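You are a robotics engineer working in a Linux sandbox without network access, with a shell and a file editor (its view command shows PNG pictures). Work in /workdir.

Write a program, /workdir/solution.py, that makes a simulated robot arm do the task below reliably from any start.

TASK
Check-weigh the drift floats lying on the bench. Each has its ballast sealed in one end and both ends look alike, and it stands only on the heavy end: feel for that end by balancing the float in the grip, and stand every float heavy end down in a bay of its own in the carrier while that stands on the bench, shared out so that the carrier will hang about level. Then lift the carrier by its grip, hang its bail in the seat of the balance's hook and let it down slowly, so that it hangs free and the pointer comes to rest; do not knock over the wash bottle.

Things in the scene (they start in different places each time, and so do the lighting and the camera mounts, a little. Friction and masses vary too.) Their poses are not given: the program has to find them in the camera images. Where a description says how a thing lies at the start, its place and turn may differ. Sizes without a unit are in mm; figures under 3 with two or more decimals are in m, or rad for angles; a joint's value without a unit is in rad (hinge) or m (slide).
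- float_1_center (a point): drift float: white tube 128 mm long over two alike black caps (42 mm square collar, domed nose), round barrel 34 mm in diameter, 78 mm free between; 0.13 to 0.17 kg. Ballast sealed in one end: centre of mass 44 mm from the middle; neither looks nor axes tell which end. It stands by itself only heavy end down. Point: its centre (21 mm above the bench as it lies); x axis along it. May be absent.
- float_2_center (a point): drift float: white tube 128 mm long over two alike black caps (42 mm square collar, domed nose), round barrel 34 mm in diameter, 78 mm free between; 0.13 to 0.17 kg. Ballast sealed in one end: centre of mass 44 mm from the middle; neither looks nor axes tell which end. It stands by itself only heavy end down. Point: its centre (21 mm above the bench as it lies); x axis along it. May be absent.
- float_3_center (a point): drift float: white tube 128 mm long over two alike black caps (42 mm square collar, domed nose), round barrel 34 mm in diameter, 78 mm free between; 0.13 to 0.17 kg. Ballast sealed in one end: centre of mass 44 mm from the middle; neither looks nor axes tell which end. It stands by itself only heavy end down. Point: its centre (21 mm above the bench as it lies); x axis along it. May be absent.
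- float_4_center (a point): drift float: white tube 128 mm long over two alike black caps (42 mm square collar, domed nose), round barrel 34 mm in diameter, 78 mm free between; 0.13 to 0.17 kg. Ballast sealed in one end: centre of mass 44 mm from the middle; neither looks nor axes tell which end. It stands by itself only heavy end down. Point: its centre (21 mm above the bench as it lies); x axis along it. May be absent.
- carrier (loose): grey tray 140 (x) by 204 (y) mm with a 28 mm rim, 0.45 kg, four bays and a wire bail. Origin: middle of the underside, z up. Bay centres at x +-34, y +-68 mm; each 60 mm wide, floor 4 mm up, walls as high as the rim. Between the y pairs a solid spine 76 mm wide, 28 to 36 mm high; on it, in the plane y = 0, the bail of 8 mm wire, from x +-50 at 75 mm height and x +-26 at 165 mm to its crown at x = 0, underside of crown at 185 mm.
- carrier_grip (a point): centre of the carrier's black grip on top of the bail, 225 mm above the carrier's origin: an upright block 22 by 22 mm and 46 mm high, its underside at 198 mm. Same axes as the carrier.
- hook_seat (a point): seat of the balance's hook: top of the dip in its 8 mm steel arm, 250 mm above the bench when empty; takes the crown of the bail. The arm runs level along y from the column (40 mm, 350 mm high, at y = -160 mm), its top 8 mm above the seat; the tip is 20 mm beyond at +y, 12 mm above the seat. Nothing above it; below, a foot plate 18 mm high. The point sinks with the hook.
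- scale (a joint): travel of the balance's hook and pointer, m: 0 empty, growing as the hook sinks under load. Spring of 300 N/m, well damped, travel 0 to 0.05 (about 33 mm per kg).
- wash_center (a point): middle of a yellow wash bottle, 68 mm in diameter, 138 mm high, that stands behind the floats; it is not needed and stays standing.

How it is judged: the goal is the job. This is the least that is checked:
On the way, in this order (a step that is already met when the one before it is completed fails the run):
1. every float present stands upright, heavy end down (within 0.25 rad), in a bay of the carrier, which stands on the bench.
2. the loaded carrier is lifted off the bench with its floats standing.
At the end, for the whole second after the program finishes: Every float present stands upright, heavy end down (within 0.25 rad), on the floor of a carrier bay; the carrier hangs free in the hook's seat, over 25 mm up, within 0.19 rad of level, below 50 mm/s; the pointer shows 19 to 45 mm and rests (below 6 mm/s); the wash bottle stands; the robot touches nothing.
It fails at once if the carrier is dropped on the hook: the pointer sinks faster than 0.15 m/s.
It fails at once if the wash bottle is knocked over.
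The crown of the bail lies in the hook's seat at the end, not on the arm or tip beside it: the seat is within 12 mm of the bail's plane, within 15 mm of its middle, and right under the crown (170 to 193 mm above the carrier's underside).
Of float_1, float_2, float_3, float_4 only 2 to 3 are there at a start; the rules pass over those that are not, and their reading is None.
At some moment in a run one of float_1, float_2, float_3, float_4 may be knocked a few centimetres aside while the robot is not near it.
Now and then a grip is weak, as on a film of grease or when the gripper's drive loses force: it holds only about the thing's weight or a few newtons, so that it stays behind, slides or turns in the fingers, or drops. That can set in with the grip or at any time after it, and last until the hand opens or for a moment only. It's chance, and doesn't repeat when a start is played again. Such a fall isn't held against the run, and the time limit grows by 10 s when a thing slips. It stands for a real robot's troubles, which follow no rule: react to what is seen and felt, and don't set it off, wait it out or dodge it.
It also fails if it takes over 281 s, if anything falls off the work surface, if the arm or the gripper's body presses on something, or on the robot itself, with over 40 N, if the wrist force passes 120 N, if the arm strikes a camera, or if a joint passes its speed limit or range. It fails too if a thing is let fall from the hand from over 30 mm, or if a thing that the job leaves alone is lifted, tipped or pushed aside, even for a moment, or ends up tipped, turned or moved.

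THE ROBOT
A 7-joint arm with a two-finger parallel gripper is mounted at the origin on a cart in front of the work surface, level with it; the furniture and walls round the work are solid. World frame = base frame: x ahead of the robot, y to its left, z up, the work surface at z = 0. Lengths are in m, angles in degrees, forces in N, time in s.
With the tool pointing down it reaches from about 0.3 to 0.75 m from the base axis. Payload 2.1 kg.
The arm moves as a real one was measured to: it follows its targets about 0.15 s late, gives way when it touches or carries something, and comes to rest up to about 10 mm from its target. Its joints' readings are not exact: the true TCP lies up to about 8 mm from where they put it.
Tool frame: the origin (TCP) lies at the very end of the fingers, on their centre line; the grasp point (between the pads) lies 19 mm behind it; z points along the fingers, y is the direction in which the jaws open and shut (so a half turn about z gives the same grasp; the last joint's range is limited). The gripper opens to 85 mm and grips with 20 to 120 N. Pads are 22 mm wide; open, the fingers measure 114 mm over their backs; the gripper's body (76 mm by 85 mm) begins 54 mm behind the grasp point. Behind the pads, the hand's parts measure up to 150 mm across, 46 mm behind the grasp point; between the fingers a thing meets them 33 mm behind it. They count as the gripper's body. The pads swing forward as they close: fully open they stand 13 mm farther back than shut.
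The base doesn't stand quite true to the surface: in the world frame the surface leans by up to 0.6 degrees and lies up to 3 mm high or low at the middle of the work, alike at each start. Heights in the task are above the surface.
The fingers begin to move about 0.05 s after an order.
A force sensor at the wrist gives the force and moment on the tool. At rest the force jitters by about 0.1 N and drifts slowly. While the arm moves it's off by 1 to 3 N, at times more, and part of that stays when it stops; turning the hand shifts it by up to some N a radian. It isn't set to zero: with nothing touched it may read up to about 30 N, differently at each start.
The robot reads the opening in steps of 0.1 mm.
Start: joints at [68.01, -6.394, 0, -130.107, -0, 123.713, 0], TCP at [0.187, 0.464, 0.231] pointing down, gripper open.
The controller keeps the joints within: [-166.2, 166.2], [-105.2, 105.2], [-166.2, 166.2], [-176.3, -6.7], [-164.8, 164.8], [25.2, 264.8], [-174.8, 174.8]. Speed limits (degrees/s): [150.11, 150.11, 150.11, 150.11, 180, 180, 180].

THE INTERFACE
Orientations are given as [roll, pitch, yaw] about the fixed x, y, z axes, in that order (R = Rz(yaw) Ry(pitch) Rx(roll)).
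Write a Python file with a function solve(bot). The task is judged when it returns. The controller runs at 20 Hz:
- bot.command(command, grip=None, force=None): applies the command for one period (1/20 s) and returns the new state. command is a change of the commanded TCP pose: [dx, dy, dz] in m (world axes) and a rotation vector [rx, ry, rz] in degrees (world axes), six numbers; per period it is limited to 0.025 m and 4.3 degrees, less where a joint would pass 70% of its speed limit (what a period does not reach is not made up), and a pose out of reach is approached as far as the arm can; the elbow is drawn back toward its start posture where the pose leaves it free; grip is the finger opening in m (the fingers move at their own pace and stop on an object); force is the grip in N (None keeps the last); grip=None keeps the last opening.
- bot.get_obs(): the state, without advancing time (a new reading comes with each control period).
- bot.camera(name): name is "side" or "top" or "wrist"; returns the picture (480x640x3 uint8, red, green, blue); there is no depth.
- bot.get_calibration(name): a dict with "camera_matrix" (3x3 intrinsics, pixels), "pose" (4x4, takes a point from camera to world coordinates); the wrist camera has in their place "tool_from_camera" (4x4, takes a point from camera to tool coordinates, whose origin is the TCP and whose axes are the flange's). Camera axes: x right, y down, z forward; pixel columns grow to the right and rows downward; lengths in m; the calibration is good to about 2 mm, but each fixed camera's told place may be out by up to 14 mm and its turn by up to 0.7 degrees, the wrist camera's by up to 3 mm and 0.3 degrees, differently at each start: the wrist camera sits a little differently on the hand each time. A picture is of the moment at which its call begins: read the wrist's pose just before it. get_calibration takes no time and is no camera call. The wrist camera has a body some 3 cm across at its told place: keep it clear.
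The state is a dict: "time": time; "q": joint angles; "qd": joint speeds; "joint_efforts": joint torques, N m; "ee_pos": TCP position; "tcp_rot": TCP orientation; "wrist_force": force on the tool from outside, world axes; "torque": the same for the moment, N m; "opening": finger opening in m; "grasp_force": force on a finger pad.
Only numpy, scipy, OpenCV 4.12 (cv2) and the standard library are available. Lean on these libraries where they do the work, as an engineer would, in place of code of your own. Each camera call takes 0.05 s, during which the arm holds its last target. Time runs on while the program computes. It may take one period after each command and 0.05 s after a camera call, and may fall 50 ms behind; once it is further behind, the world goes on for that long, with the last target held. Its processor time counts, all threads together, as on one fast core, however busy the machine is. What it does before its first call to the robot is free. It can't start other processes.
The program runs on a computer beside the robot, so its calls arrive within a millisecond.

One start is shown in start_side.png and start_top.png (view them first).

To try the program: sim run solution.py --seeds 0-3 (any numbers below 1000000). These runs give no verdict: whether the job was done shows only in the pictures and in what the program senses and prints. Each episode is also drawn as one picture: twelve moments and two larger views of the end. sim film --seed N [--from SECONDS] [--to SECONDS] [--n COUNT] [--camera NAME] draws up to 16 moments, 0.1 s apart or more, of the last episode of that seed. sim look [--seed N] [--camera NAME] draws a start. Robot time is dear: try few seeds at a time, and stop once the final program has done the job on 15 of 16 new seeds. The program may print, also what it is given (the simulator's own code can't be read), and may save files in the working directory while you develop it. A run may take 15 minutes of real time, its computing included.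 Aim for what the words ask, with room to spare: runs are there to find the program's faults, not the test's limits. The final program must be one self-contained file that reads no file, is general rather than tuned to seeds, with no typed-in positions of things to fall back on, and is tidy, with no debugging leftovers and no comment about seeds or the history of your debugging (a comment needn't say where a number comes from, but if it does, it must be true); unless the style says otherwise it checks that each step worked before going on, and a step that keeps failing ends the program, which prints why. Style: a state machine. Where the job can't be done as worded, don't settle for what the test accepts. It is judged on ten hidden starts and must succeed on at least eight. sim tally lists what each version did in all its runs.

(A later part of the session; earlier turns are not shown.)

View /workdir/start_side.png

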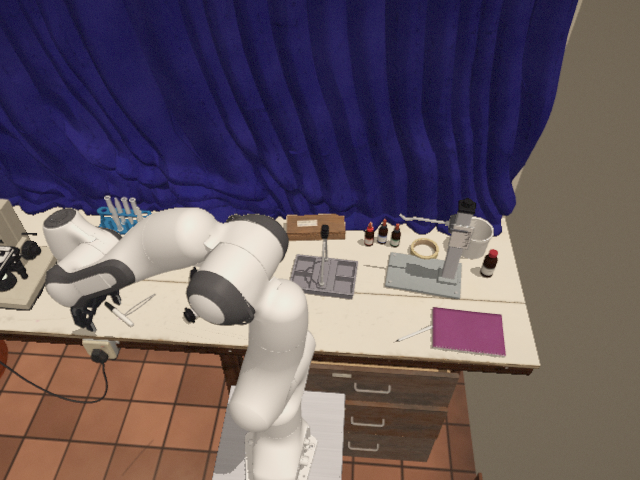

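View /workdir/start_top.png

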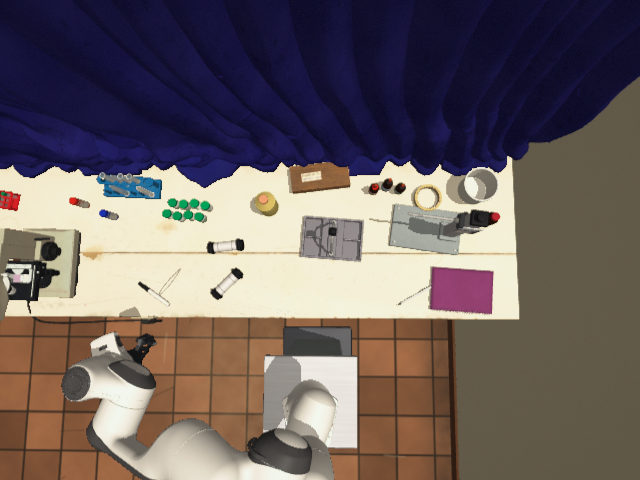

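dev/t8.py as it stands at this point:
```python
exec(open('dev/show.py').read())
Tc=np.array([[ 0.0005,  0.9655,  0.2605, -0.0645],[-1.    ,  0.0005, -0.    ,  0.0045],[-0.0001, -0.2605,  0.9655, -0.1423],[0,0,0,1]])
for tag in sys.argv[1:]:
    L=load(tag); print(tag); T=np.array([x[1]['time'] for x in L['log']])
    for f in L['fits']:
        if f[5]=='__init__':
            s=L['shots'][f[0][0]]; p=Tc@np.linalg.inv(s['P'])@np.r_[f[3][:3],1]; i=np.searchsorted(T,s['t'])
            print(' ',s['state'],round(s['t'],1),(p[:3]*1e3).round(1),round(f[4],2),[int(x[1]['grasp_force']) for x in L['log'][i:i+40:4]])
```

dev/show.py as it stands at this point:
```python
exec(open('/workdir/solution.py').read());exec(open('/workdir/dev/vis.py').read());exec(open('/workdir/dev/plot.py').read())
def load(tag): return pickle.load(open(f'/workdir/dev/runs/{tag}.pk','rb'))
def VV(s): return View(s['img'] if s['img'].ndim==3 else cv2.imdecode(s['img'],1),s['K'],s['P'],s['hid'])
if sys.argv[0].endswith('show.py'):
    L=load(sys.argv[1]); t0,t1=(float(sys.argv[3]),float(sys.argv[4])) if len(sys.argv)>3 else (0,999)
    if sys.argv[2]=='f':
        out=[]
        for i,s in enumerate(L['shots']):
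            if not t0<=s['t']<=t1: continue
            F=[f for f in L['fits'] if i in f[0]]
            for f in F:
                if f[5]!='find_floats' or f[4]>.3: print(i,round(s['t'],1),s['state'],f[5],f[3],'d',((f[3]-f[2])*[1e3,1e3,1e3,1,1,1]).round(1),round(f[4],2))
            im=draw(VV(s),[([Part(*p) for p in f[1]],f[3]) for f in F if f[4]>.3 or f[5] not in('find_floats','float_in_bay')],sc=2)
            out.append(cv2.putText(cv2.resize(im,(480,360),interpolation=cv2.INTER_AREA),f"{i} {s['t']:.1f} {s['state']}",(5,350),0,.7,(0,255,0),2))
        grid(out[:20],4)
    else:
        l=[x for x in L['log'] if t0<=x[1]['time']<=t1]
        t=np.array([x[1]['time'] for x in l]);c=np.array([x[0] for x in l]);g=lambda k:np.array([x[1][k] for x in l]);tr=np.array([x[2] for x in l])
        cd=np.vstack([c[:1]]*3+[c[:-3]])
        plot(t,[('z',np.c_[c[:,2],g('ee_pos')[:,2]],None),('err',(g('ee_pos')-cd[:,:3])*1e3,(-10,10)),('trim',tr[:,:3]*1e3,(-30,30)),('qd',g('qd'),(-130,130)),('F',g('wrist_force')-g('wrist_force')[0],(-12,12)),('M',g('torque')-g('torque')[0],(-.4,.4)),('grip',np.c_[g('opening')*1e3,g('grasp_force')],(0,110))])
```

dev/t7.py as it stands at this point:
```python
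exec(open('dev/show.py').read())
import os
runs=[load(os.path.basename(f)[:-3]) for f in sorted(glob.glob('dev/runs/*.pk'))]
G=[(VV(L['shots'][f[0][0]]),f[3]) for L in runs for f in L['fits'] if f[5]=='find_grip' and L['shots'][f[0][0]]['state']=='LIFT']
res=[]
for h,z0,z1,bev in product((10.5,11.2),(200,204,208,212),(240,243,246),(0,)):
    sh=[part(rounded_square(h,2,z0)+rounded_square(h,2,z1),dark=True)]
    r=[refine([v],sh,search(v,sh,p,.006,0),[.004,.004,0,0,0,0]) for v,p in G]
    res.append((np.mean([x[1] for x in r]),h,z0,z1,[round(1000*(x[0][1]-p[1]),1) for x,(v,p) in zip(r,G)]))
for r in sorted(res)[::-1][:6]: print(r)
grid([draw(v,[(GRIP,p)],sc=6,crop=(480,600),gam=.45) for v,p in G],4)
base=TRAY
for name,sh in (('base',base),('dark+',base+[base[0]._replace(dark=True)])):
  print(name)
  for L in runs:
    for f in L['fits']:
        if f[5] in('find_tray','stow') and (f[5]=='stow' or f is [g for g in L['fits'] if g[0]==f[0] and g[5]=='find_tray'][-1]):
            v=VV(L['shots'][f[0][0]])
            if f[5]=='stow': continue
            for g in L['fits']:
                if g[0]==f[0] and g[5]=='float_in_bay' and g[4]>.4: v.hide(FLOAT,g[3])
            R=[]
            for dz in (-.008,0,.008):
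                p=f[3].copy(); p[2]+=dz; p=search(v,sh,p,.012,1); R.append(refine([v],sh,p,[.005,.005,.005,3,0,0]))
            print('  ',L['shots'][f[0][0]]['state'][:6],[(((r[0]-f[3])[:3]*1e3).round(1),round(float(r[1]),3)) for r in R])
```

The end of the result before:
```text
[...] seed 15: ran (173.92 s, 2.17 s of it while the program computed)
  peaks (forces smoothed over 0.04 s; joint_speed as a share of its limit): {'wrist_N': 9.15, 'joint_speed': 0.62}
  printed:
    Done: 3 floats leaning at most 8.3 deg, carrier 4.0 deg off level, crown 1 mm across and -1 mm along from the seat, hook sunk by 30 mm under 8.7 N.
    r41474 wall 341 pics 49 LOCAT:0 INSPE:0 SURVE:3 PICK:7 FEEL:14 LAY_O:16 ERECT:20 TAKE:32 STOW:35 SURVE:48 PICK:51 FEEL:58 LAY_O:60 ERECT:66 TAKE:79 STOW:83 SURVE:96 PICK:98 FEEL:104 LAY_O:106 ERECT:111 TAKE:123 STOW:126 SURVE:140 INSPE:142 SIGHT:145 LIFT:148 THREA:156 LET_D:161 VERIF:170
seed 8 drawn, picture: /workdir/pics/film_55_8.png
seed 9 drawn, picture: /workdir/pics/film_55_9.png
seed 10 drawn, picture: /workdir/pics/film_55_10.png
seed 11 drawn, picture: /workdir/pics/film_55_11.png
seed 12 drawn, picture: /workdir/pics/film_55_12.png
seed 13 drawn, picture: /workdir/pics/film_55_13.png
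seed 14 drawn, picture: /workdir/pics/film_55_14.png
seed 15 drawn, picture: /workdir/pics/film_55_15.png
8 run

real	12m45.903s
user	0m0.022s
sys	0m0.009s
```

```bash
cd /workdir; cat > dev/audit.py <<'E'
exec(open('dev/show.py').read())
from collections import defaultdict
S=defaultdict(list); Fm=defaultdict(list)
for tag in sys.argv[1:]:
    L=load(tag)
    ref=None
    for f in L['fits']:
        st=L['shots'][f[0][0]]['state']; S[st[:6]+':'+f[5]].append(round(float(f[4]),2))
        if f[5]=='__init__': ref=f
        if f[5]=='check': S['chk ratio'].append(round(float(f[4]/ref[4]),2)); S['chk shift'].append(round(1e3*float(np.linalg.norm((f[3]-f[2])[:3])),1)); S['chk pitch'].append(round(abs(float(f[3][4]-f[2][4])),1))
        if f[5]=='sight' and st=='THREAD': S['slide'].append(round(1e3*float(f[2][2]-f[3][2]),1))
    log=L['log']; segs=[[0]]
    for i in range(1,len(log)):
        if log[i][3]!=log[i-1][3]: segs.append([i])
        else: segs[-1].append(i)
    for s in segs:
        F=np.array([log[i][1]['wrist_force'] for i in s]); Fm[log[s[0]][3]].append((round(float(np.linalg.norm((F-F[0])[:,:2],axis=1).max()),1)))
        if log[s[0]][3]=='FEEL':
            pre=[x for x in log[s[0]-40:s[0]] if x[4]>.045][-8:]; w=lambda X:np.mean([np.r_[x[1]['wrist_force'],x[1]['torque']] for x in X],0)
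            d=w([log[i] for i in s[-10:]])-w(pre); S['moment'].append(round(abs(float(d[3:]@heading(log[s[0]][0][3]+90))),3)); S['weight'].append(round(float(-d[2]),2))
    q=np.array([x[1]['q'] for x in log]); print(tag,q.min(0).round(),q.max(0).round(),'trim',np.abs([x[2] for x in log]).max(0).round(3))
for k,v in list(S.items())+[('Fxy '+k,v) for k,v in Fm.items()]:
    v=sorted(v)
    if 'find_floats' in k or 'in_bay' in k: print(k,len(v),[x for x in v if .28<x<.52])
    else: print(k,len(v),v[:4],'..',v[len(v)//2],'..',v[-4:])
E
python3 dev/audit.py r68605 r31194 r81131 r82444 r73497 r20078 r90107 r41474; python3 dev/show.py r73497 f 56 60; python3 dev/show.py r31194 f 175 190 | grep -v bay; python3 dev/show.py r31194 p 131 185
```

View /workdir/dev/m.png

```text
r68605 [ -31.  -28.  -27. -149.  -63.   90. -144.] [ 72.  35.  20. -66.  53. 158. 151.] trim [0.014 0.013 0.013 3.047 3.02  3.432]
r31194 [ -31.  -24.  -27. -150.  -49.   88. -142.] [ 68.  32.  13. -60.  55. 160. 151.] trim [0.012 0.014 0.016 3.155 3.495 3.482]
r81131 [ -29.  -24.  -26. -146.  -46.   93. -117.] [ 72.  37.  13. -71.  56. 158. 152.] trim [0.013 0.014 0.014 3.512 2.987 3.984]
r82444 [ -32.  -21.  -25. -151.  -49.   87. -141.] [ 72.  30.  14. -58.  58. 161. 155.] trim [0.013 0.015 0.016 3.583 3.005 3.993]
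r73497 [ -29.  -21.  -24. -152.  -49.   95. -146.] [ 68.  36.  15. -80.  59. 160. 155.] trim [0.013 0.013 0.015 3.202 2.786 3.946]
r20078 [ -30.  -23.  -26. -146.  -48.   89. -141.] [ 68.  30.  20. -63.  54. 158.  86.] trim [0.012 0.015 0.014 3.538 2.89  3.657]
r90107 [ -32.  -24.  -29. -158.  -49.   89.  -99.] [ 72.  35.  21. -62.  62. 164. 159.] trim [0.013 0.013 0.015 3.255 3.049 3.625]
r41474 [ -28.  -24.  -25. -158.  -64.   88. -150.] [ 71.  42.  23. -62.  56. 164. 158.] trim [0.013 0.013 0.015 3.122 2.911 4.012]
LOCATE:find_grey_slab 16 [0.46, 0.52, 0.52, 0.53] .. 0.59 .. [0.65, 0.67, 0.67, 0.71]
INSPEC:find_tray 24 [0.44, 0.45, 0.47, 0.47] .. 0.51 .. [0.55, 0.55, 0.55, 0.58]
SURVEY:find_floats 406 [0.3, 0.33, 0.33, 0.34, 0.35, 0.38, 0.46, 0.5, 0.51, 0.51]
PICK:sight_float 22 [0.48, 0.48, 0.48, 0.51] .. 0.63 .. [0.67, 0.67, 0.68, 0.7]
PICK:__init__ 22 [0.42, 0.42, 0.43, 0.43] .. 0.52 .. [0.55, 0.57, 0.57, 0.58]
FEEL:check 22 [0.36, 0.42, 0.42, 0.43] .. 0.52 .. [0.57, 0.58, 0.58, 0.59]
chk ratio 64 [0.65, 0.94, 0.95, 0.97] .. 1.03 .. [1.22, 1.29, 1.42, 1.64]
chk shift 64 [0.1, 0.1, 0.1, 0.1] .. 0.9 .. [3.2, 3.7, 5.0, 6.1]
chk pitch 64 [0.1, 0.1, 0.2, 0.2] .. 0.9 .. [3.5, 3.7, 3.8, 4.6]
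LAY_OU:check 21 [0.41, 0.42, 0.42, 0.45] .. 0.52 .. [0.57, 0.57, 0.58, 0.6]
ERECT:sight_float 21 [0.47, 0.5, 0.51, 0.56] .. 0.61 .. [0.68, 0.69, 0.69, 0.73]
ERECT:__init__ 21 [0.2, 0.39, 0.47, 0.5] .. 0.59 .. [0.66, 0.67, 0.69, 0.71]
ERECT:check 21 [0.28, 0.55, 0.56, 0.56] .. 0.64 .. [0.7, 0.71, 0.71, 0.74]
TAKE:sight_float 21 [0.52, 0.56, 0.56, 0.59] .. 0.62 .. [0.69, 0.71, 0.72, 0.73]
TAKE:__init__ 21 [0.65, 0.66, 0.66, 0.66] .. 0.7 .. [0.78, 0.78, 0.78, 0.79]
STOW:stow 21 [0.46, 0.47, 0.47, 0.48] .. 0.54 .. [0.6, 0.62, 0.64, 0.66]
STOW:float_in_bay 21 []
INSPEC:float_in_bay 32 [0.29, 0.3, 0.35, 0.49]
SIGHT_:sight_hook 16 [0.47, 0.48, 0.48, 0.5] .. 0.55 .. [0.58, 0.6, 0.61, 0.61]
LIFT:find_grip 8 [0.44, 0.47, 0.48, 0.51] .. 0.58 .. [0.58, 0.58, 0.62, 0.64]
LIFT:sight 16 [0.38, 0.4, 0.41, 0.42] .. 0.54 .. [0.58, 0.58, 0.6, 0.61]
THREAD:sight 8 [0.35, 0.42, 0.42, 0.5] .. 0.51 .. [0.51, 0.52, 0.54, 0.59]
slide 8 [-0.8, -0.4, -0.3, -0.1] .. 0.0 .. [0.0, -0.0, 1.2, 3.6]
VERIFY:find_tray 16 [0.39, 0.41, 0.42, 0.42] .. 0.49 .. [0.52, 0.54, 0.55, 0.62]
VERIFY:float_in_bay 32 [0.3, 0.3, 0.32, 0.34, 0.35, 0.38, 0.45, 0.47]
VERIFY:find_grip 8 [0.55, 0.59, 0.62, 0.63] .. 0.67 .. [0.67, 0.69, 0.7, 0.71]
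VERIFY:verify 36 [0.35, 0.42, 0.45, 0.47] .. 0.61 .. [0.72, 0.72, 0.73, 0.74]
moment 22 [0.041, 0.048, 0.052, 0.054] .. 0.064 .. [0.075, 0.076, 0.078, 0.098]
weight 22 [1.26, 1.36, 1.44, 1.47] .. 1.57 .. [1.72, 1.73, 1.77, 1.77]
Fxy INSPECT_CARRIER 16 [1.6, 1.8, 2.1, 2.2] .. 2.5 .. [2.9, 3.2, 3.3, 3.5]
Fxy SURVEY 30 [1.5, 1.7, 1.7, 1.8] .. 2.7 .. [3.2, 3.2, 3.5, 3.8]
Fxy PICK 22 [1.6, 1.8, 1.9, 1.9] .. 2.4 .. [3.2, 3.4, 3.5, 3.6]
Fxy FEEL 22 [0.6, 0.6, 0.6, 0.6] .. 0.8 .. [1.1, 1.2, 1.3, 2.0]
Fxy LAY_OUT 21 [1.5, 1.7, 1.7, 1.8] .. 2.7 .. [5.0, 5.5, 6.4, 7.6]
Fxy ERECT 21 [1.6, 1.8, 1.9, 1.9] .. 2.2 .. [2.9, 3.4, 3.5, 3.9]
Fxy TAKE 21 [1.4, 1.5, 1.5, 1.5] .. 1.9 .. [2.3, 2.4, 2.4, 2.8]
Fxy STOW 21 [1.9, 2.0, 2.2, 2.3] .. 2.6 .. [3.2, 3.9, 3.9, 3.9]
Fxy SIGHT_HOOK 8 [2.2, 2.4, 2.5, 2.7] .. 2.7 .. [2.7, 2.8, 2.9, 3.6]
Fxy LIFT 8 [2.3, 2.4, 2.4, 2.5] .. 2.8 .. [2.8, 2.8, 2.9, 3.0]
Fxy THREAD 8 [1.2, 1.2, 1.2, 1.3] .. 1.4 .. [1.4, 1.4, 1.5, 1.5]
Fxy LET_DOWN 8 [1.4, 1.5, 1.6, 1.6] .. 2.0 .. [2.0, 2.0, 2.1, 2.5]
Fxy VERIFY 8 [1.5, 1.5, 1.7, 1.8] .. 1.9 .. [1.9, 2.1, 2.1, 2.7]
Fxy RECOVER 1 [1.2] .. 1.2 .. [1.2]
17 57.4 PICK __init__ [ 0.5476  0.3499  0.0258 78.6941 90.      0.    ] d [ 1.8  0.5  0.  -1.5  0.   0. ] 0.55
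18 59.2 FEEL check [ 0.5485  0.3511  0.0198 78.6941 90.3896  0.    ] d [ 0.9  1.2 -5.9  0.   0.4  0. ] 0.36
47 175.9 VERIFY find_tray [ 0.5793 -0.3389  0.0392  0.9054 -0.0604 -3.8559] d [0.6 0.2 0.  1.  0.  0. ] 0.42
47 175.9 VERIFY find_grip [ 0.5753 -0.3305  0.0392  0.9054 -0.0604 -3.8559] d [ 0.3 -0.3  0.   0.   0.   0. ] 0.63
47 175.9 VERIFY find_tray [ 0.5792 -0.3393  0.0392  0.6436 -0.0604 -3.8559] d [-0.1 -0.4  0.   0.5  0.   0. ] 0.55
48 176.4 VERIFY verify [ 0.5314 -0.2627  0.102   0.7204  0.0421 -6.8141] d [-2.4  4.5  0.  -0.2  0.8  1. ] 0.35
48 176.4 VERIFY verify [ 0.603  -0.3915  0.1108 -0.3776 -1.6136 -5.0061] d [ 0.2  5.3  0.  -0.5 -0.1  0.3] 0.42
48 176.4 VERIFY verify [ 0.5981 -0.2604  0.1024  0.167   0.4966 -9.7767] d [-1.8  4.8  0.  -0.1  1.4  0.4] 0.51
49 177.7 VERIFY verify [  0.5344  -0.2668   0.102    0.7511  -1.0422 -10.5404] d [ 3.  -4.1  0.   0.  -1.1 -3.7] 0.6
49 177.7 VERIFY verify [ 0.6029 -0.3947  0.1108  0.1631 -1.4158 -2.0844] d [-0.1 -3.2  0.   0.5  0.2  2.9] 0.47
49 177.7 VERIFY verify [  0.6003  -0.2663   0.1024  -0.127   -1.3482 -10.8075] d [ 2.2 -5.9  0.  -0.3 -1.8 -1. ] 0.65
50 178.9 VERIFY verify [  0.5316  -0.2626   0.102    1.0373  -0.2427 -10.8382] d [-2.8  4.2  0.   0.3  0.8 -0.3] 0.5
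50 178.9 VERIFY verify [ 0.6027 -0.3934  0.1108  0.2383 -1.7292 -6.442 ] d [-0.2  1.2  0.   0.1 -0.3 -4.4] 0.48
50 178.9 VERIFY verify [  0.5982  -0.2617   0.1024   0.0102   0.0291 -10.6781] d [-2.1  4.6  0.   0.1  1.4  0.1] 0.53
51 180.2 VERIFY verify [ 0.5334 -0.264   0.102   0.9021 -0.6662 -9.506 ] d [ 1.8 -1.4  0.  -0.1 -0.4  1.3] 0.6
51 180.2 VERIFY verify [ 0.6028 -0.3963  0.1108  0.6989 -1.4784 -5.2041] d [ 0.1 -2.8  0.   0.5  0.3  1.2] 0.45
51 180.2 VERIFY verify [ 0.5996 -0.2637  0.1024  0.422  -0.7128 -9.514 ] d [ 1.4 -2.   0.   0.4 -0.7  1.2] 0.64
52 181.4 VERIFY verify [ 0.5327 -0.2619  0.102   1.0942 -0.396  -8.4065] d [-0.7  2.1  0.   0.2  0.3  1.1] 0.6
52 181.4 VERIFY verify [ 0.6026 -0.3959  0.1108  0.3251 -1.5074 -7.8818] d [-0.2  0.3  0.  -0.4 -0.  -2.7] 0.53
52 181.4 VERIFY verify [ 0.5991 -0.2613  0.1024  0.5289 -0.4239 -8.1678] d [-0.5  2.4  0.   0.1  0.3  1.3] 0.63
53 182.7 VERIFY verify [ 0.5325 -0.2617  0.102   1.1281 -0.2952 -7.9638] d [-0.2  0.2  0.   0.   0.1  0.4] 0.61
53 182.7 VERIFY verify [ 0.6025 -0.3962  0.1108  0.2278 -1.6003 -7.254 ] d [-0.  -0.2  0.  -0.1 -0.1  0.6] 0.51
53 182.7 VERIFY verify [ 0.599  -0.2612  0.1024  0.5016 -0.3107 -7.9822] d [-0.1  0.1  0.  -0.   0.1  0.2] 0.63
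```

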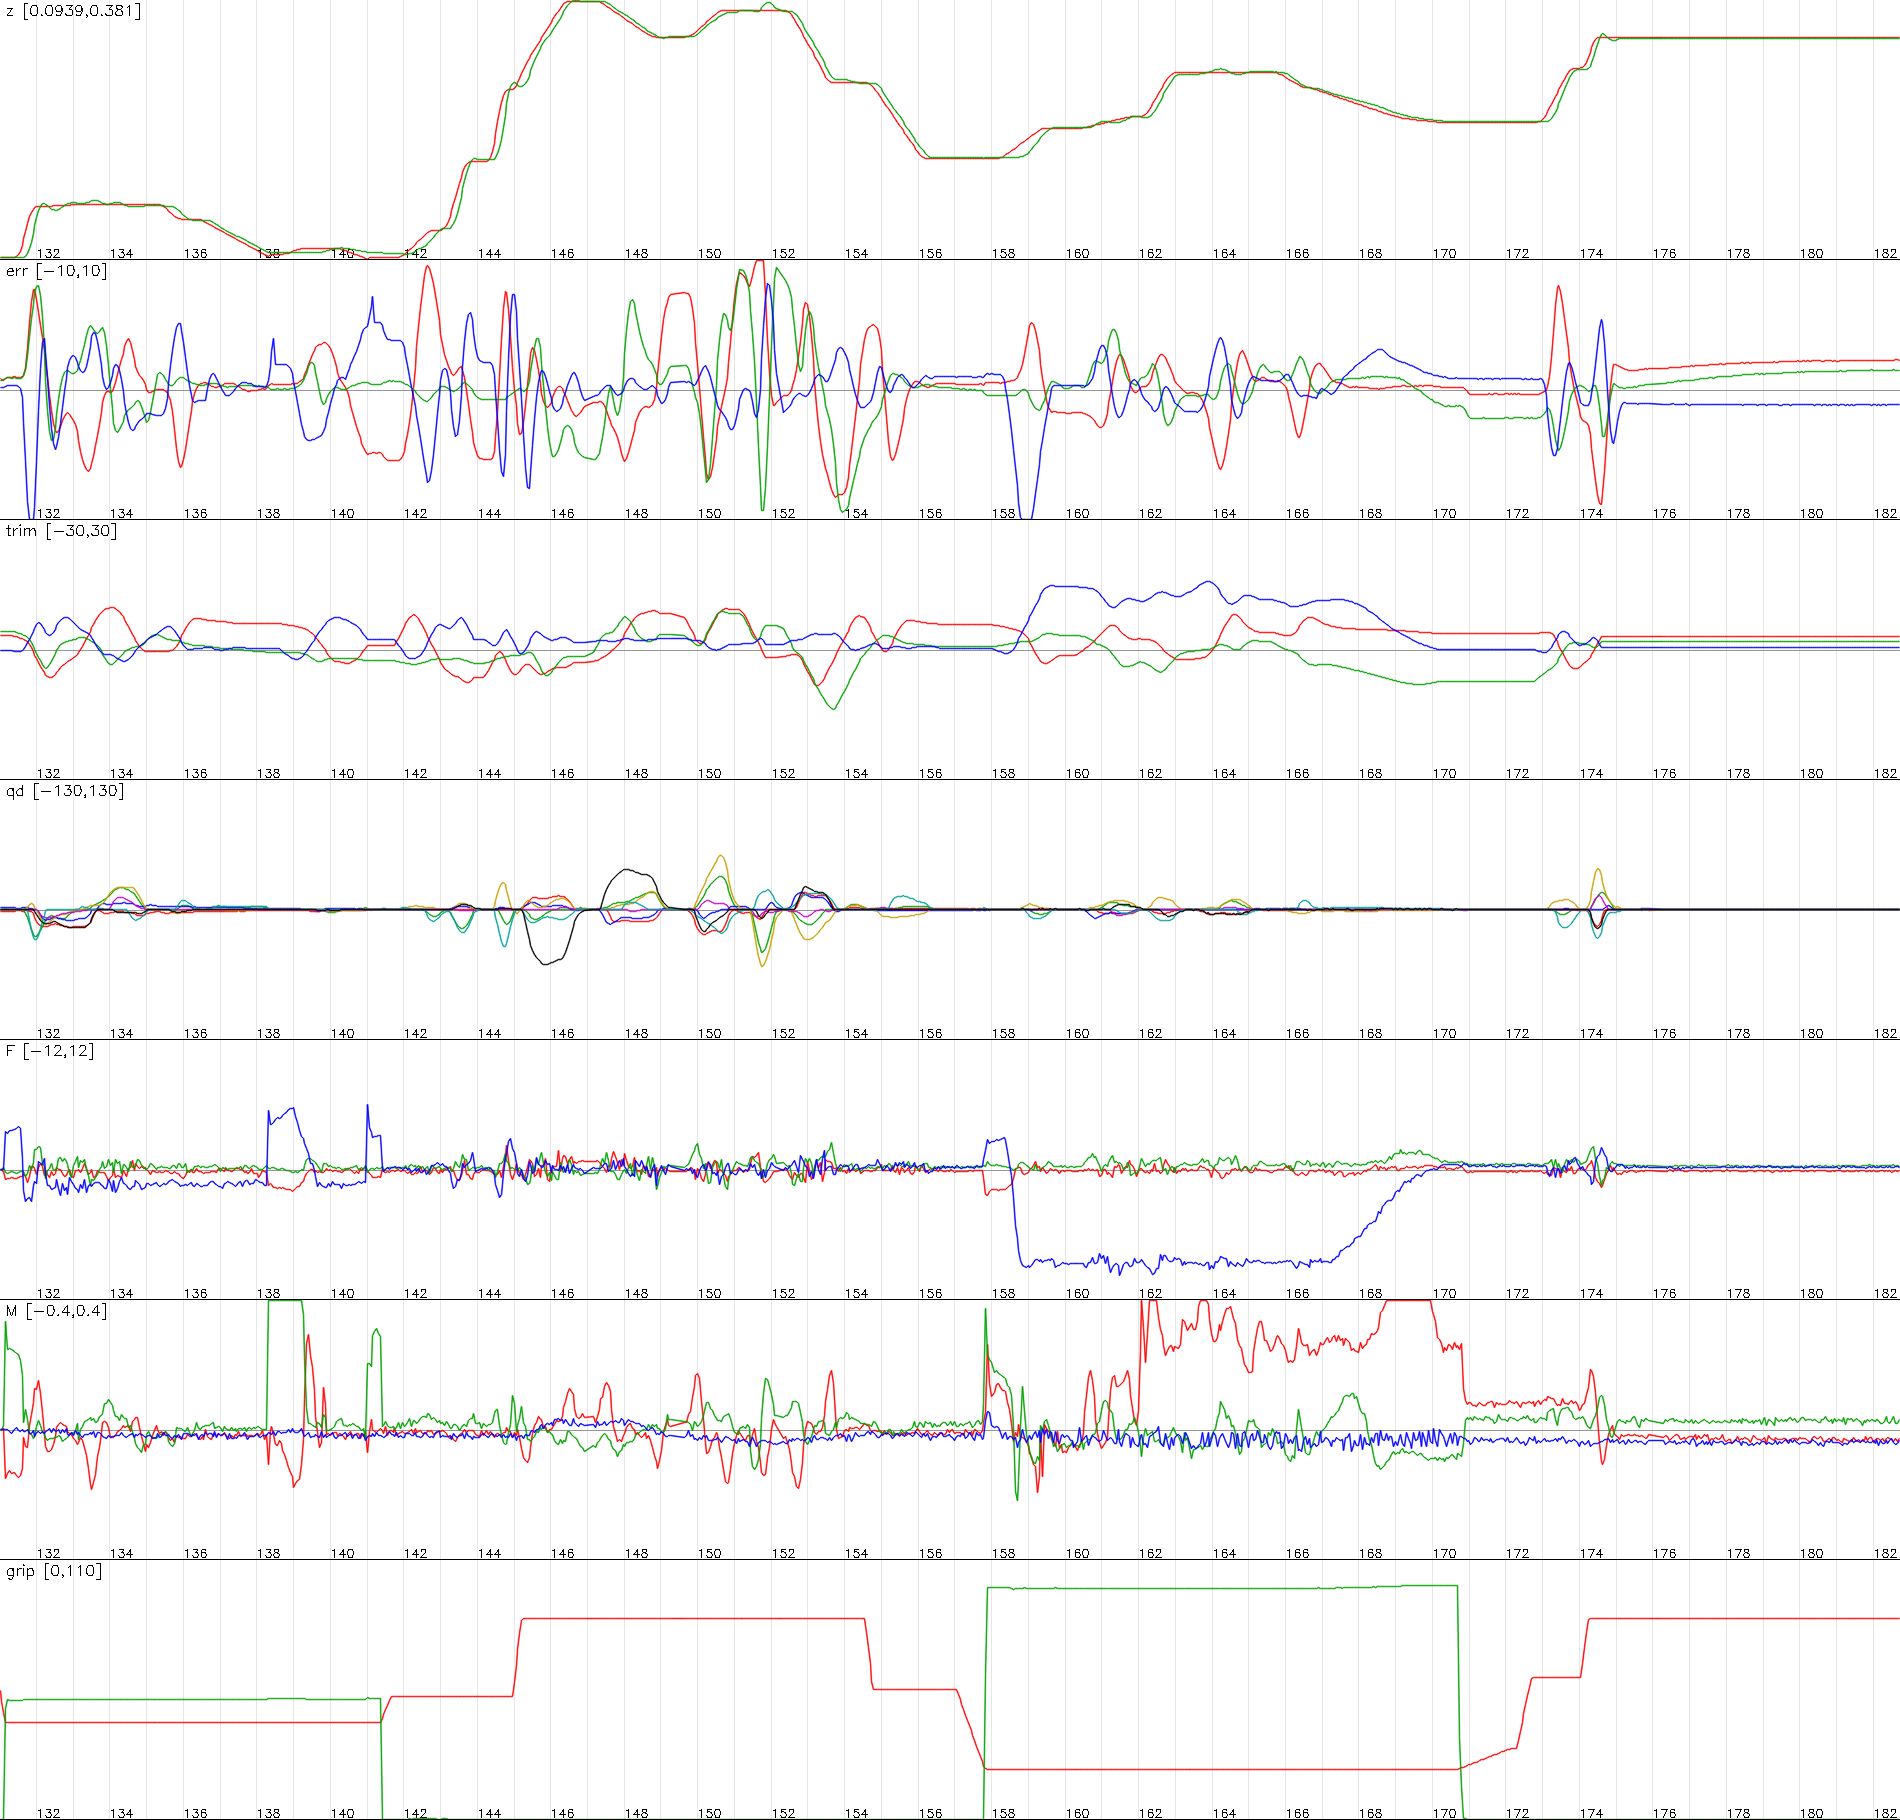

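```bash
cd /workdir; cat > dev/t9.py <<'E'
exec(open('dev/show.py').read())
out=[]
for tag in 'r68605 r31194 r81131 r82444 r73497 r20078 r90107 r41474'.split():
    L=load(tag); log=L['log']; F=L['fits']
    for k,f in enumerate(F):
        s=L['shots'][f[0][0]]
        if (f[5]=='__init__' and f[4]<.4) or (f[5]=='check' and (f[4]<.4 or np.linalg.norm((f[3]-f[2])[:3])>.004)) or (f[5]=='find_floats' and .36<f[4]<.48) or (f[5]=='float_in_bay' and .36<f[4]<.46):
          for g in ([F[k-1],f] if f[5] in('__init__','check') else [f]):
            s=L['shots'][g[0][0]]
            print(len(out),tag,s['state'],round(s['t'],1),g[5],g[3],((g[3]-g[2])*[1e3,1e3,1e3,1,1,1]).round(1),round(g[4],2)); out.append(draw(VV(s),[(FLOAT,g[3])],sc=2,crop=(480,480)))
    for i in range(1,len(log)):
        if log[i][3]=='LAY_OUT':
            if log[i-1][3]!='LAY_OUT': f0=log[i][1]['wrist_force']
            d=log[i][1]['wrist_force']-f0
            if np.hypot(*d[:2])>4.5: print('   F',tag,round(log[i][1]['time'],2),log[i][1]['ee_pos'],d)
grid(out,4)
E
python3 dev/t9.py
```

View /workdir/dev/m.png

```text
0 r68605 SURVEY 6.0 find_floats [ 0.7276 -0.2195  0.0639  5.1891  0.      0.    ] [ 1.8 -0.1 -0.1  8.6  0.   0. ] 0.38
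1 r68605 ERECT 22.5 sight_float [  0.4147   0.2168   0.0217 128.379   90.       0.    ] [-0.7  0.7 -1.6  0.3  0.   0. ] 0.68
2 r68605 ERECT 25.0 __init__ [  0.4204   0.2249   0.0186 121.2468  90.       0.    ] [ 5.7  8.  -3.2 -7.1  0.   0. ] 0.39
3 r31194 VERIFY 175.9 float_in_bay [ 0.6028 -0.3968  0.1108  0.1683 -1.4921 -5.2828] [ 0.9  1.1 -0.6 -0.7 -1.4  1.1] 0.45
   F r31194 66.01 [0.4308 0.1891 0.013 ] [-5.2309 -1.7286 16.9043]
4 r82444 VERIFY 174.2 float_in_bay [ 0.5801 -0.3959  0.1103  4.1408 -1.4293 -7.2304] [-0.2 -0.3  0.   0.7 -0.1 -1.4] 0.38
   F r82444 111.54 [0.379  0.2757 0.0112] [-5.8795 -2.4433 17.5822]
5 r73497 ERECT 23.2 __init__ [  0.4113   0.1438   0.023  102.2785  90.       0.    ] [2.  1.  0.8 0.4 0.  0. ] 0.54
6 r73497 ERECT 26.9 check [  0.4114   0.1455   0.0182 102.2785  93.4922   0.    ] [ 0.2  1.7 -4.7  0.   3.5  0. ] 0.61
7 r73497 PICK 57.4 __init__ [ 0.5476  0.3499  0.0258 78.6941 90.      0.    ] [ 1.8  0.5  0.  -1.5  0.   0. ] 0.55
8 r73497 FEEL 59.2 check [ 0.5485  0.3511  0.0198 78.6941 90.3896  0.    ] [ 0.9  1.2 -5.9  0.   0.4  0. ] 0.36
   F r20078 20.18 [0.4524 0.1315 0.0141] [-4.4933 -2.1669 10.3965]
9 r90107 SURVEY 5.2 find_floats [ 0.5472  0.1915  0.0233 30.708  90.      0.    ] [-0.2 -0.1  2.3  1.3  0.   0. ] 0.46
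10 r41474 ERECT 21.3 sight_float [  0.3845   0.1059   0.0217 101.6016  90.       0.    ] [-0.4  1.7 -2.5  0.5  0.   0. ] 0.6
11 r41474 ERECT 23.7 __init__ [ 0.3974  0.1146  0.0146 88.332  90.      0.    ] [ 12.9   8.7  -7.1 -13.3   0.    0. ] 0.2
12 r41474 ERECT 23.7 __init__ [ 0.3974  0.1146  0.0146 88.332  90.      0.    ] [ 12.9   8.7  -7.1 -13.3   0.    0. ] 0.2
13 r41474 ERECT 27.5 check [ 0.3983  0.1145  0.0145 88.332  90.2031  0.    ] [ 0.9 -0.  -0.1  0.   0.2  0. ] 0.28
   F r41474 18.88 [0.3824 0.1084 0.0135] [-7.4847 -1.4246 23.8073]
```

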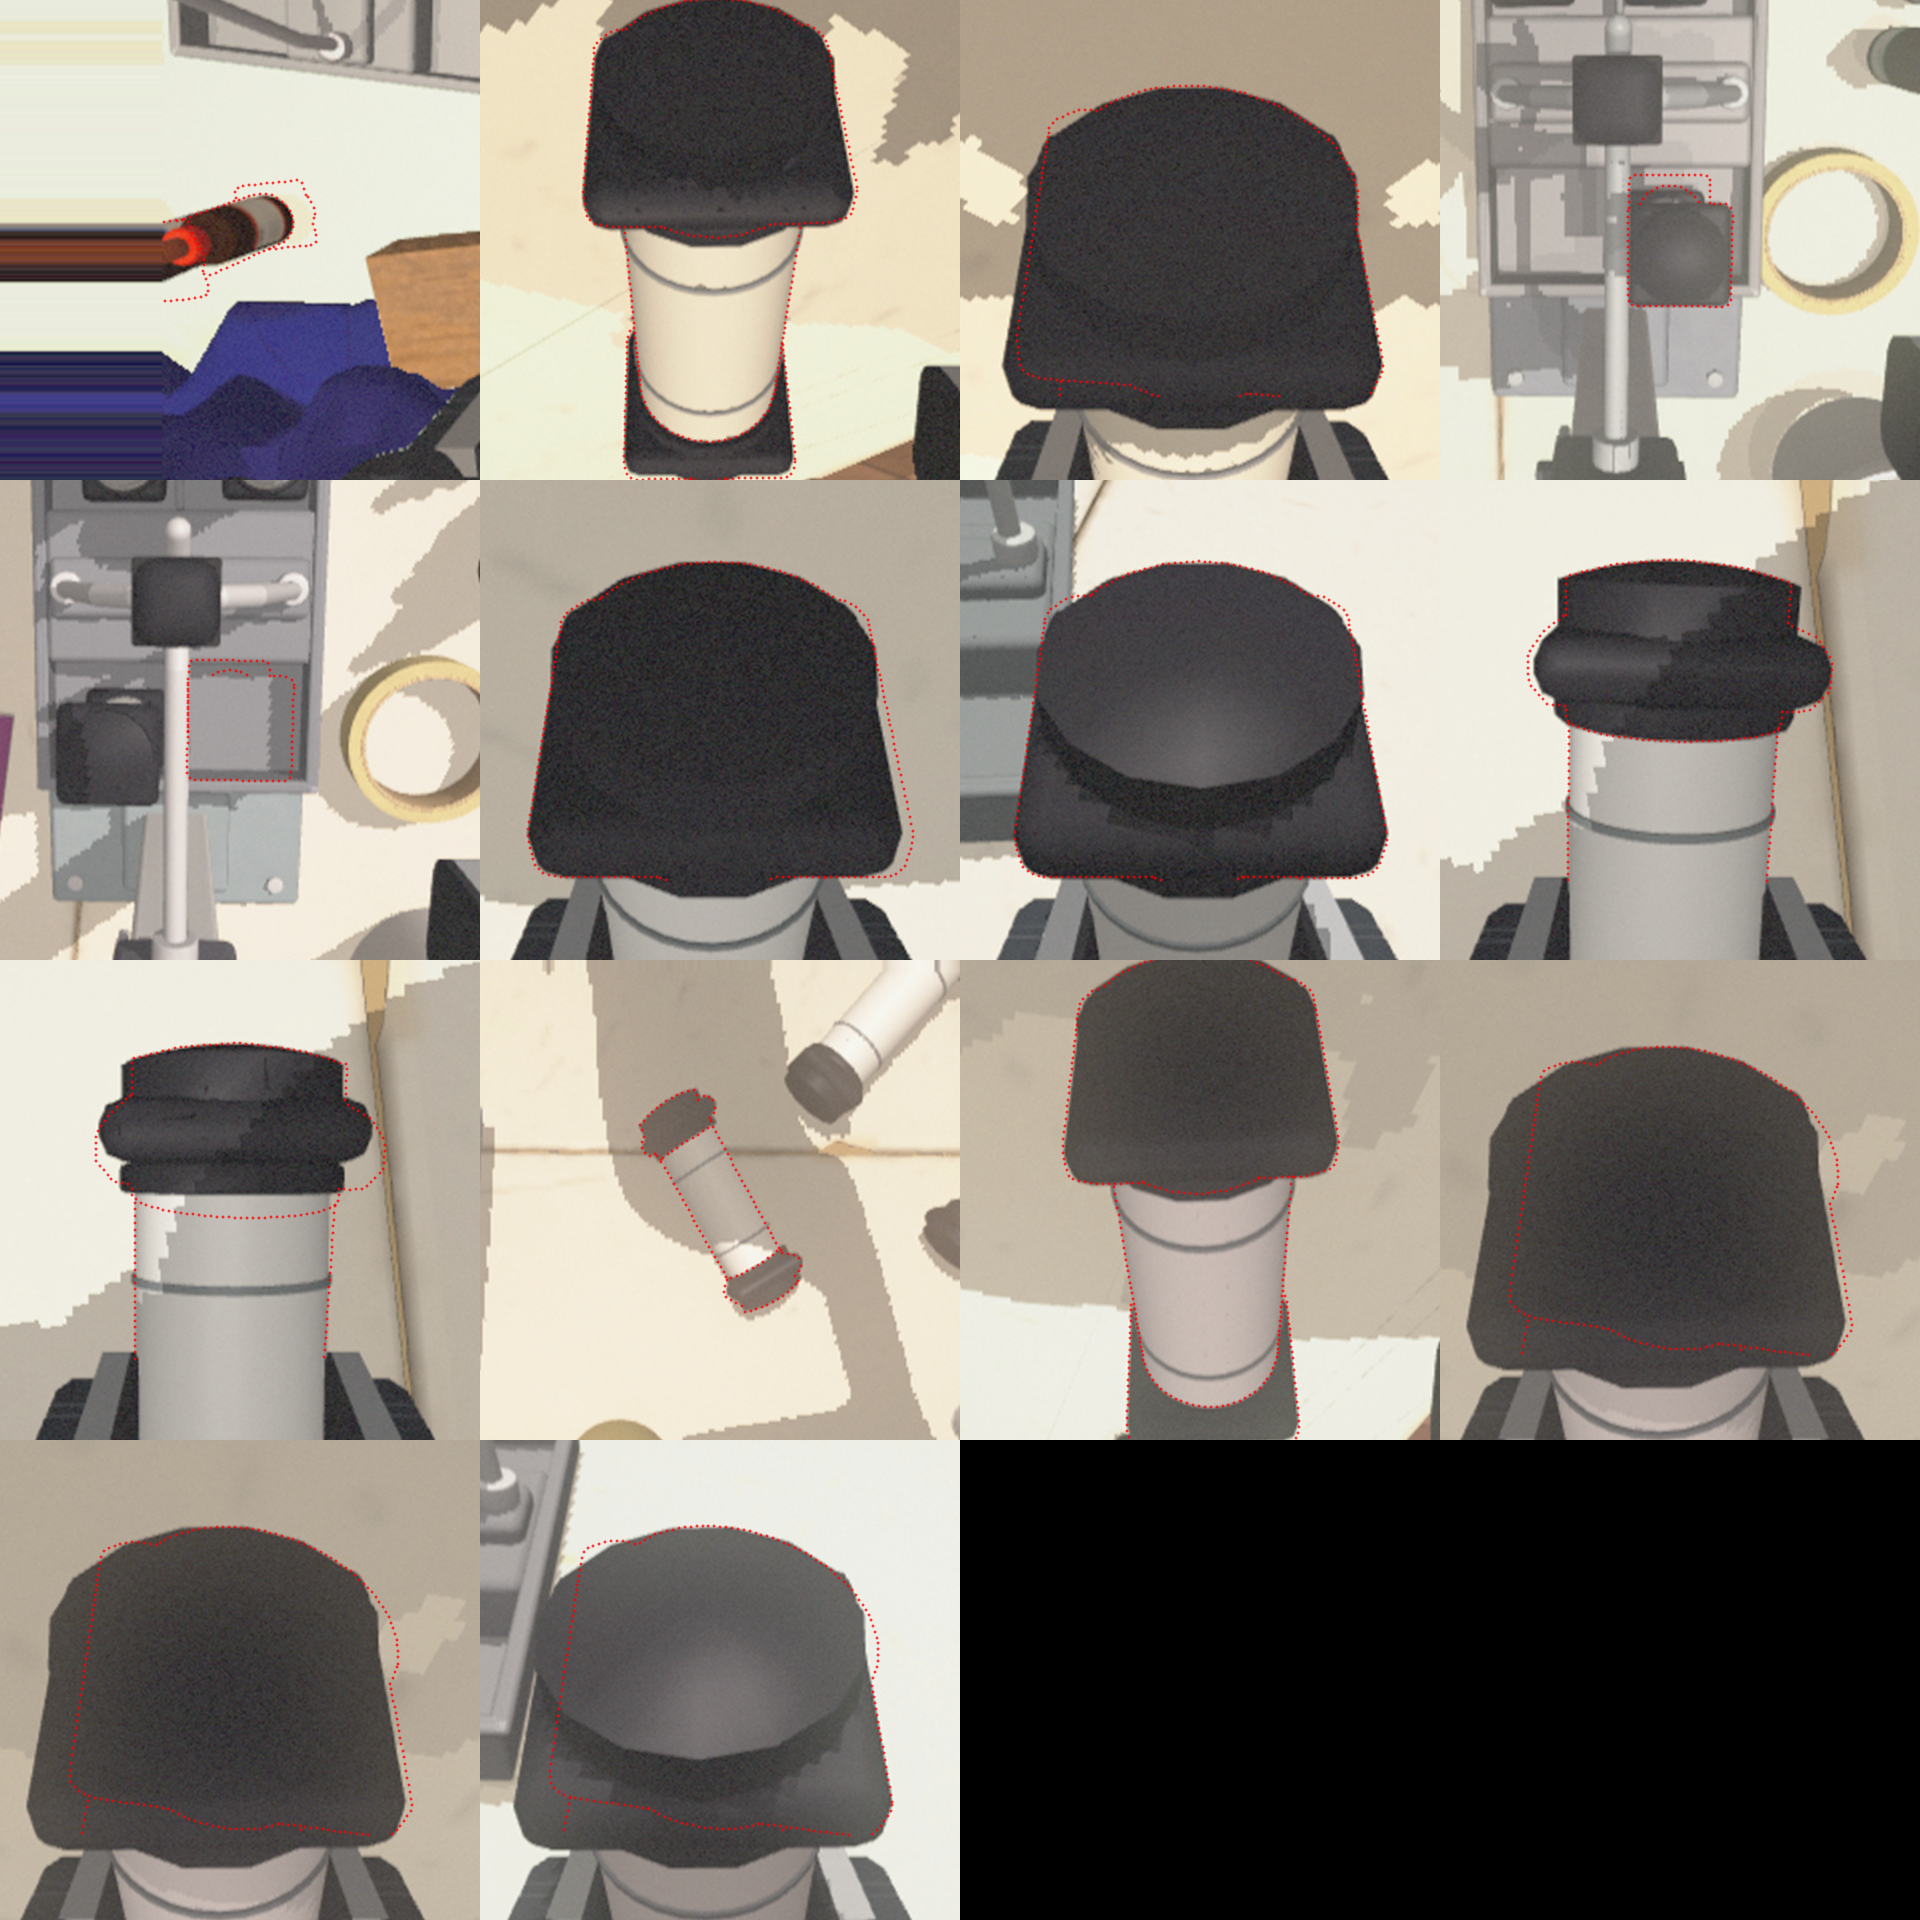

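```bash
cd /workdir; cat > dev/t10.py <<'E'
exec(open('dev/show.py').read())
import os
runs=[load(os.path.basename(f)[:-3]) for f in sorted(glob.glob('dev/runs/*.pk'))]
G=[(VV(L['shots'][f[0][0]]),f[3]) for L in runs[::2] for f in L['fits'] if f[5]=='sight_float' and f[4]>.45][::2]
def mk(x):
    r,z0,z1,r2,z2,h,za,zb,hb,dz,c=x
    def cap(e):
        return [part(ring(r,z0*e)+ring(r,z1*e)+ring(r2,z2*e)+[64*e*UP],dark=True),part([p for hh,z in((hb,za-dz),(h,za),(h,zb),(hb,zb+dz)) for p in rounded_square(hh,c,z*e)],dark=True)]
    return cap(1)+cap(-1)+[part(ring(17,-z0)+ring(17,z0))]
x=np.array([17.5,39,61,10,63,21,47,51,19,3,3.])
for it in range(3):
    sh=mk(x); G=[(v,refine([v],sh,p,[.003,.003,.003,3,0,0],(3,2))[0]) for v,p in G]
    def sc(x): sh=mk(x); return np.mean([match(v,sh,p) for v,p in G])
    b=sc(x)
    for k in range(len(x)):
        for d in (.5,-.5):
            while True:
                y=x.copy();y[k]+=d;s=sc(y)
                if s>b+2e-4: b,x=s,y
                else: break
    print(b,x,flush=True)
def contrast(view,pose):
    o=outline_of(view,FLOAT,pose); px=view.project(place(pose,o.points))[o.dark]; n=o.normals[o.dark]
    g=cv2.blur(cv2.cvtColor(view.image,cv2.COLOR_RGB2GRAY),(3,3)); d=.008/view.pixel_size(pose[:3])
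    i,e=sample(g,np.array([px-d*n,px+3*n])).astype(float); return np.mean(i<.8*e)
for L in runs:
    print([(f[5][-3:],round(float(f[4]),2),round(float(contrast(VV(L['shots'][f[0][0]]),f[3])),2)) for f in L['fits'] if f[5] in('find_floats','float_in_bay') and .29<f[4]<.56])
E
time python3 dev/t10.py
```

```text
0.635763265516447 [18.5 39.  60.5 10.  63.  21.  47.  50.  19.   3.   4. ]
0.6503428816795349 [19.  39.  60.  10.  63.  21.  47.  50.  19.5  3.   4. ]
0.652330359686976 [19.  39.  60.  10.  63.  21.  47.5 50.  19.5  3.   4. ]
[('ats', 0.32, 0.39), ('ats', 0.35, 0.21), ('bay', 0.34, 0.52), ('bay', 0.34, 0.32), ('bay', 0.29, 0.25), ('bay', 0.3, 0.29), ('ats', 0.55, 1.0), ('ats', 0.31, 0.59), ('ats', 0.33, 0.29), ('ats', 0.55, 0.97), ('bay', 0.34, 0.31), ('bay', 0.33, 0.03), ('bay', 0.31, 0.29)]
[('ats', 0.51, 0.95), ('bay', 0.29, 0.2)]
[('ats', 0.55, 0.96), ('ats', 0.55, 0.98), ('bay', 0.35, 0.21), ('bay', 0.47, 0.71), ('bay', 0.45, 0.92)]
[('ats', 0.35, 0.28), ('ats', 0.3, 0.44), ('bay', 0.34, 0.35), ('bay', 0.3, 0.04), ('bay', 0.32, 0.03), ('bay', 0.31, 0.08), ('bay', 0.3, 0.14)]
[('ats', 0.53, 0.98), ('bay', 0.55, 0.99), ('bay', 0.3, 0.21)]
[('ats', 0.35, 0.57), ('bay', 0.31, 0.0), ('bay', 0.51, 0.68), ('bay', 0.32, 0.26)]
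[('ats', 0.3, 0.43), ('ats', 0.38, 0.22), ('bay', 0.35, 0.04), ('bay', 0.32, 0.05)]
[('bay', 0.3, 0.04), ('bay', 0.34, 0.17)]
[('ats', 0.33, 0.35), ('ats', 0.35, 0.65), ('bay', 0.3, 0.26)]
[('ats', 0.33, 0.79), ('bay', 0.38, 0.48)]
[('ats', 0.46, 0.95), ('ats', 0.34, 0.19), ('ats', 0.52, 0.99), ('ats', 0.51, 0.92), ('ats', 0.5, 0.95), ('bay', 0.54, 0.8), ('ats', 0.52, 0.96), ('ats', 0.52, 0.91), ('ats', 0.53, 0.94), ('bay', 0.49, 0.95), ('bay', 0.53, 1.0)]

real	0m5.197s
user	0m5.319s
sys	0m0.337s
```

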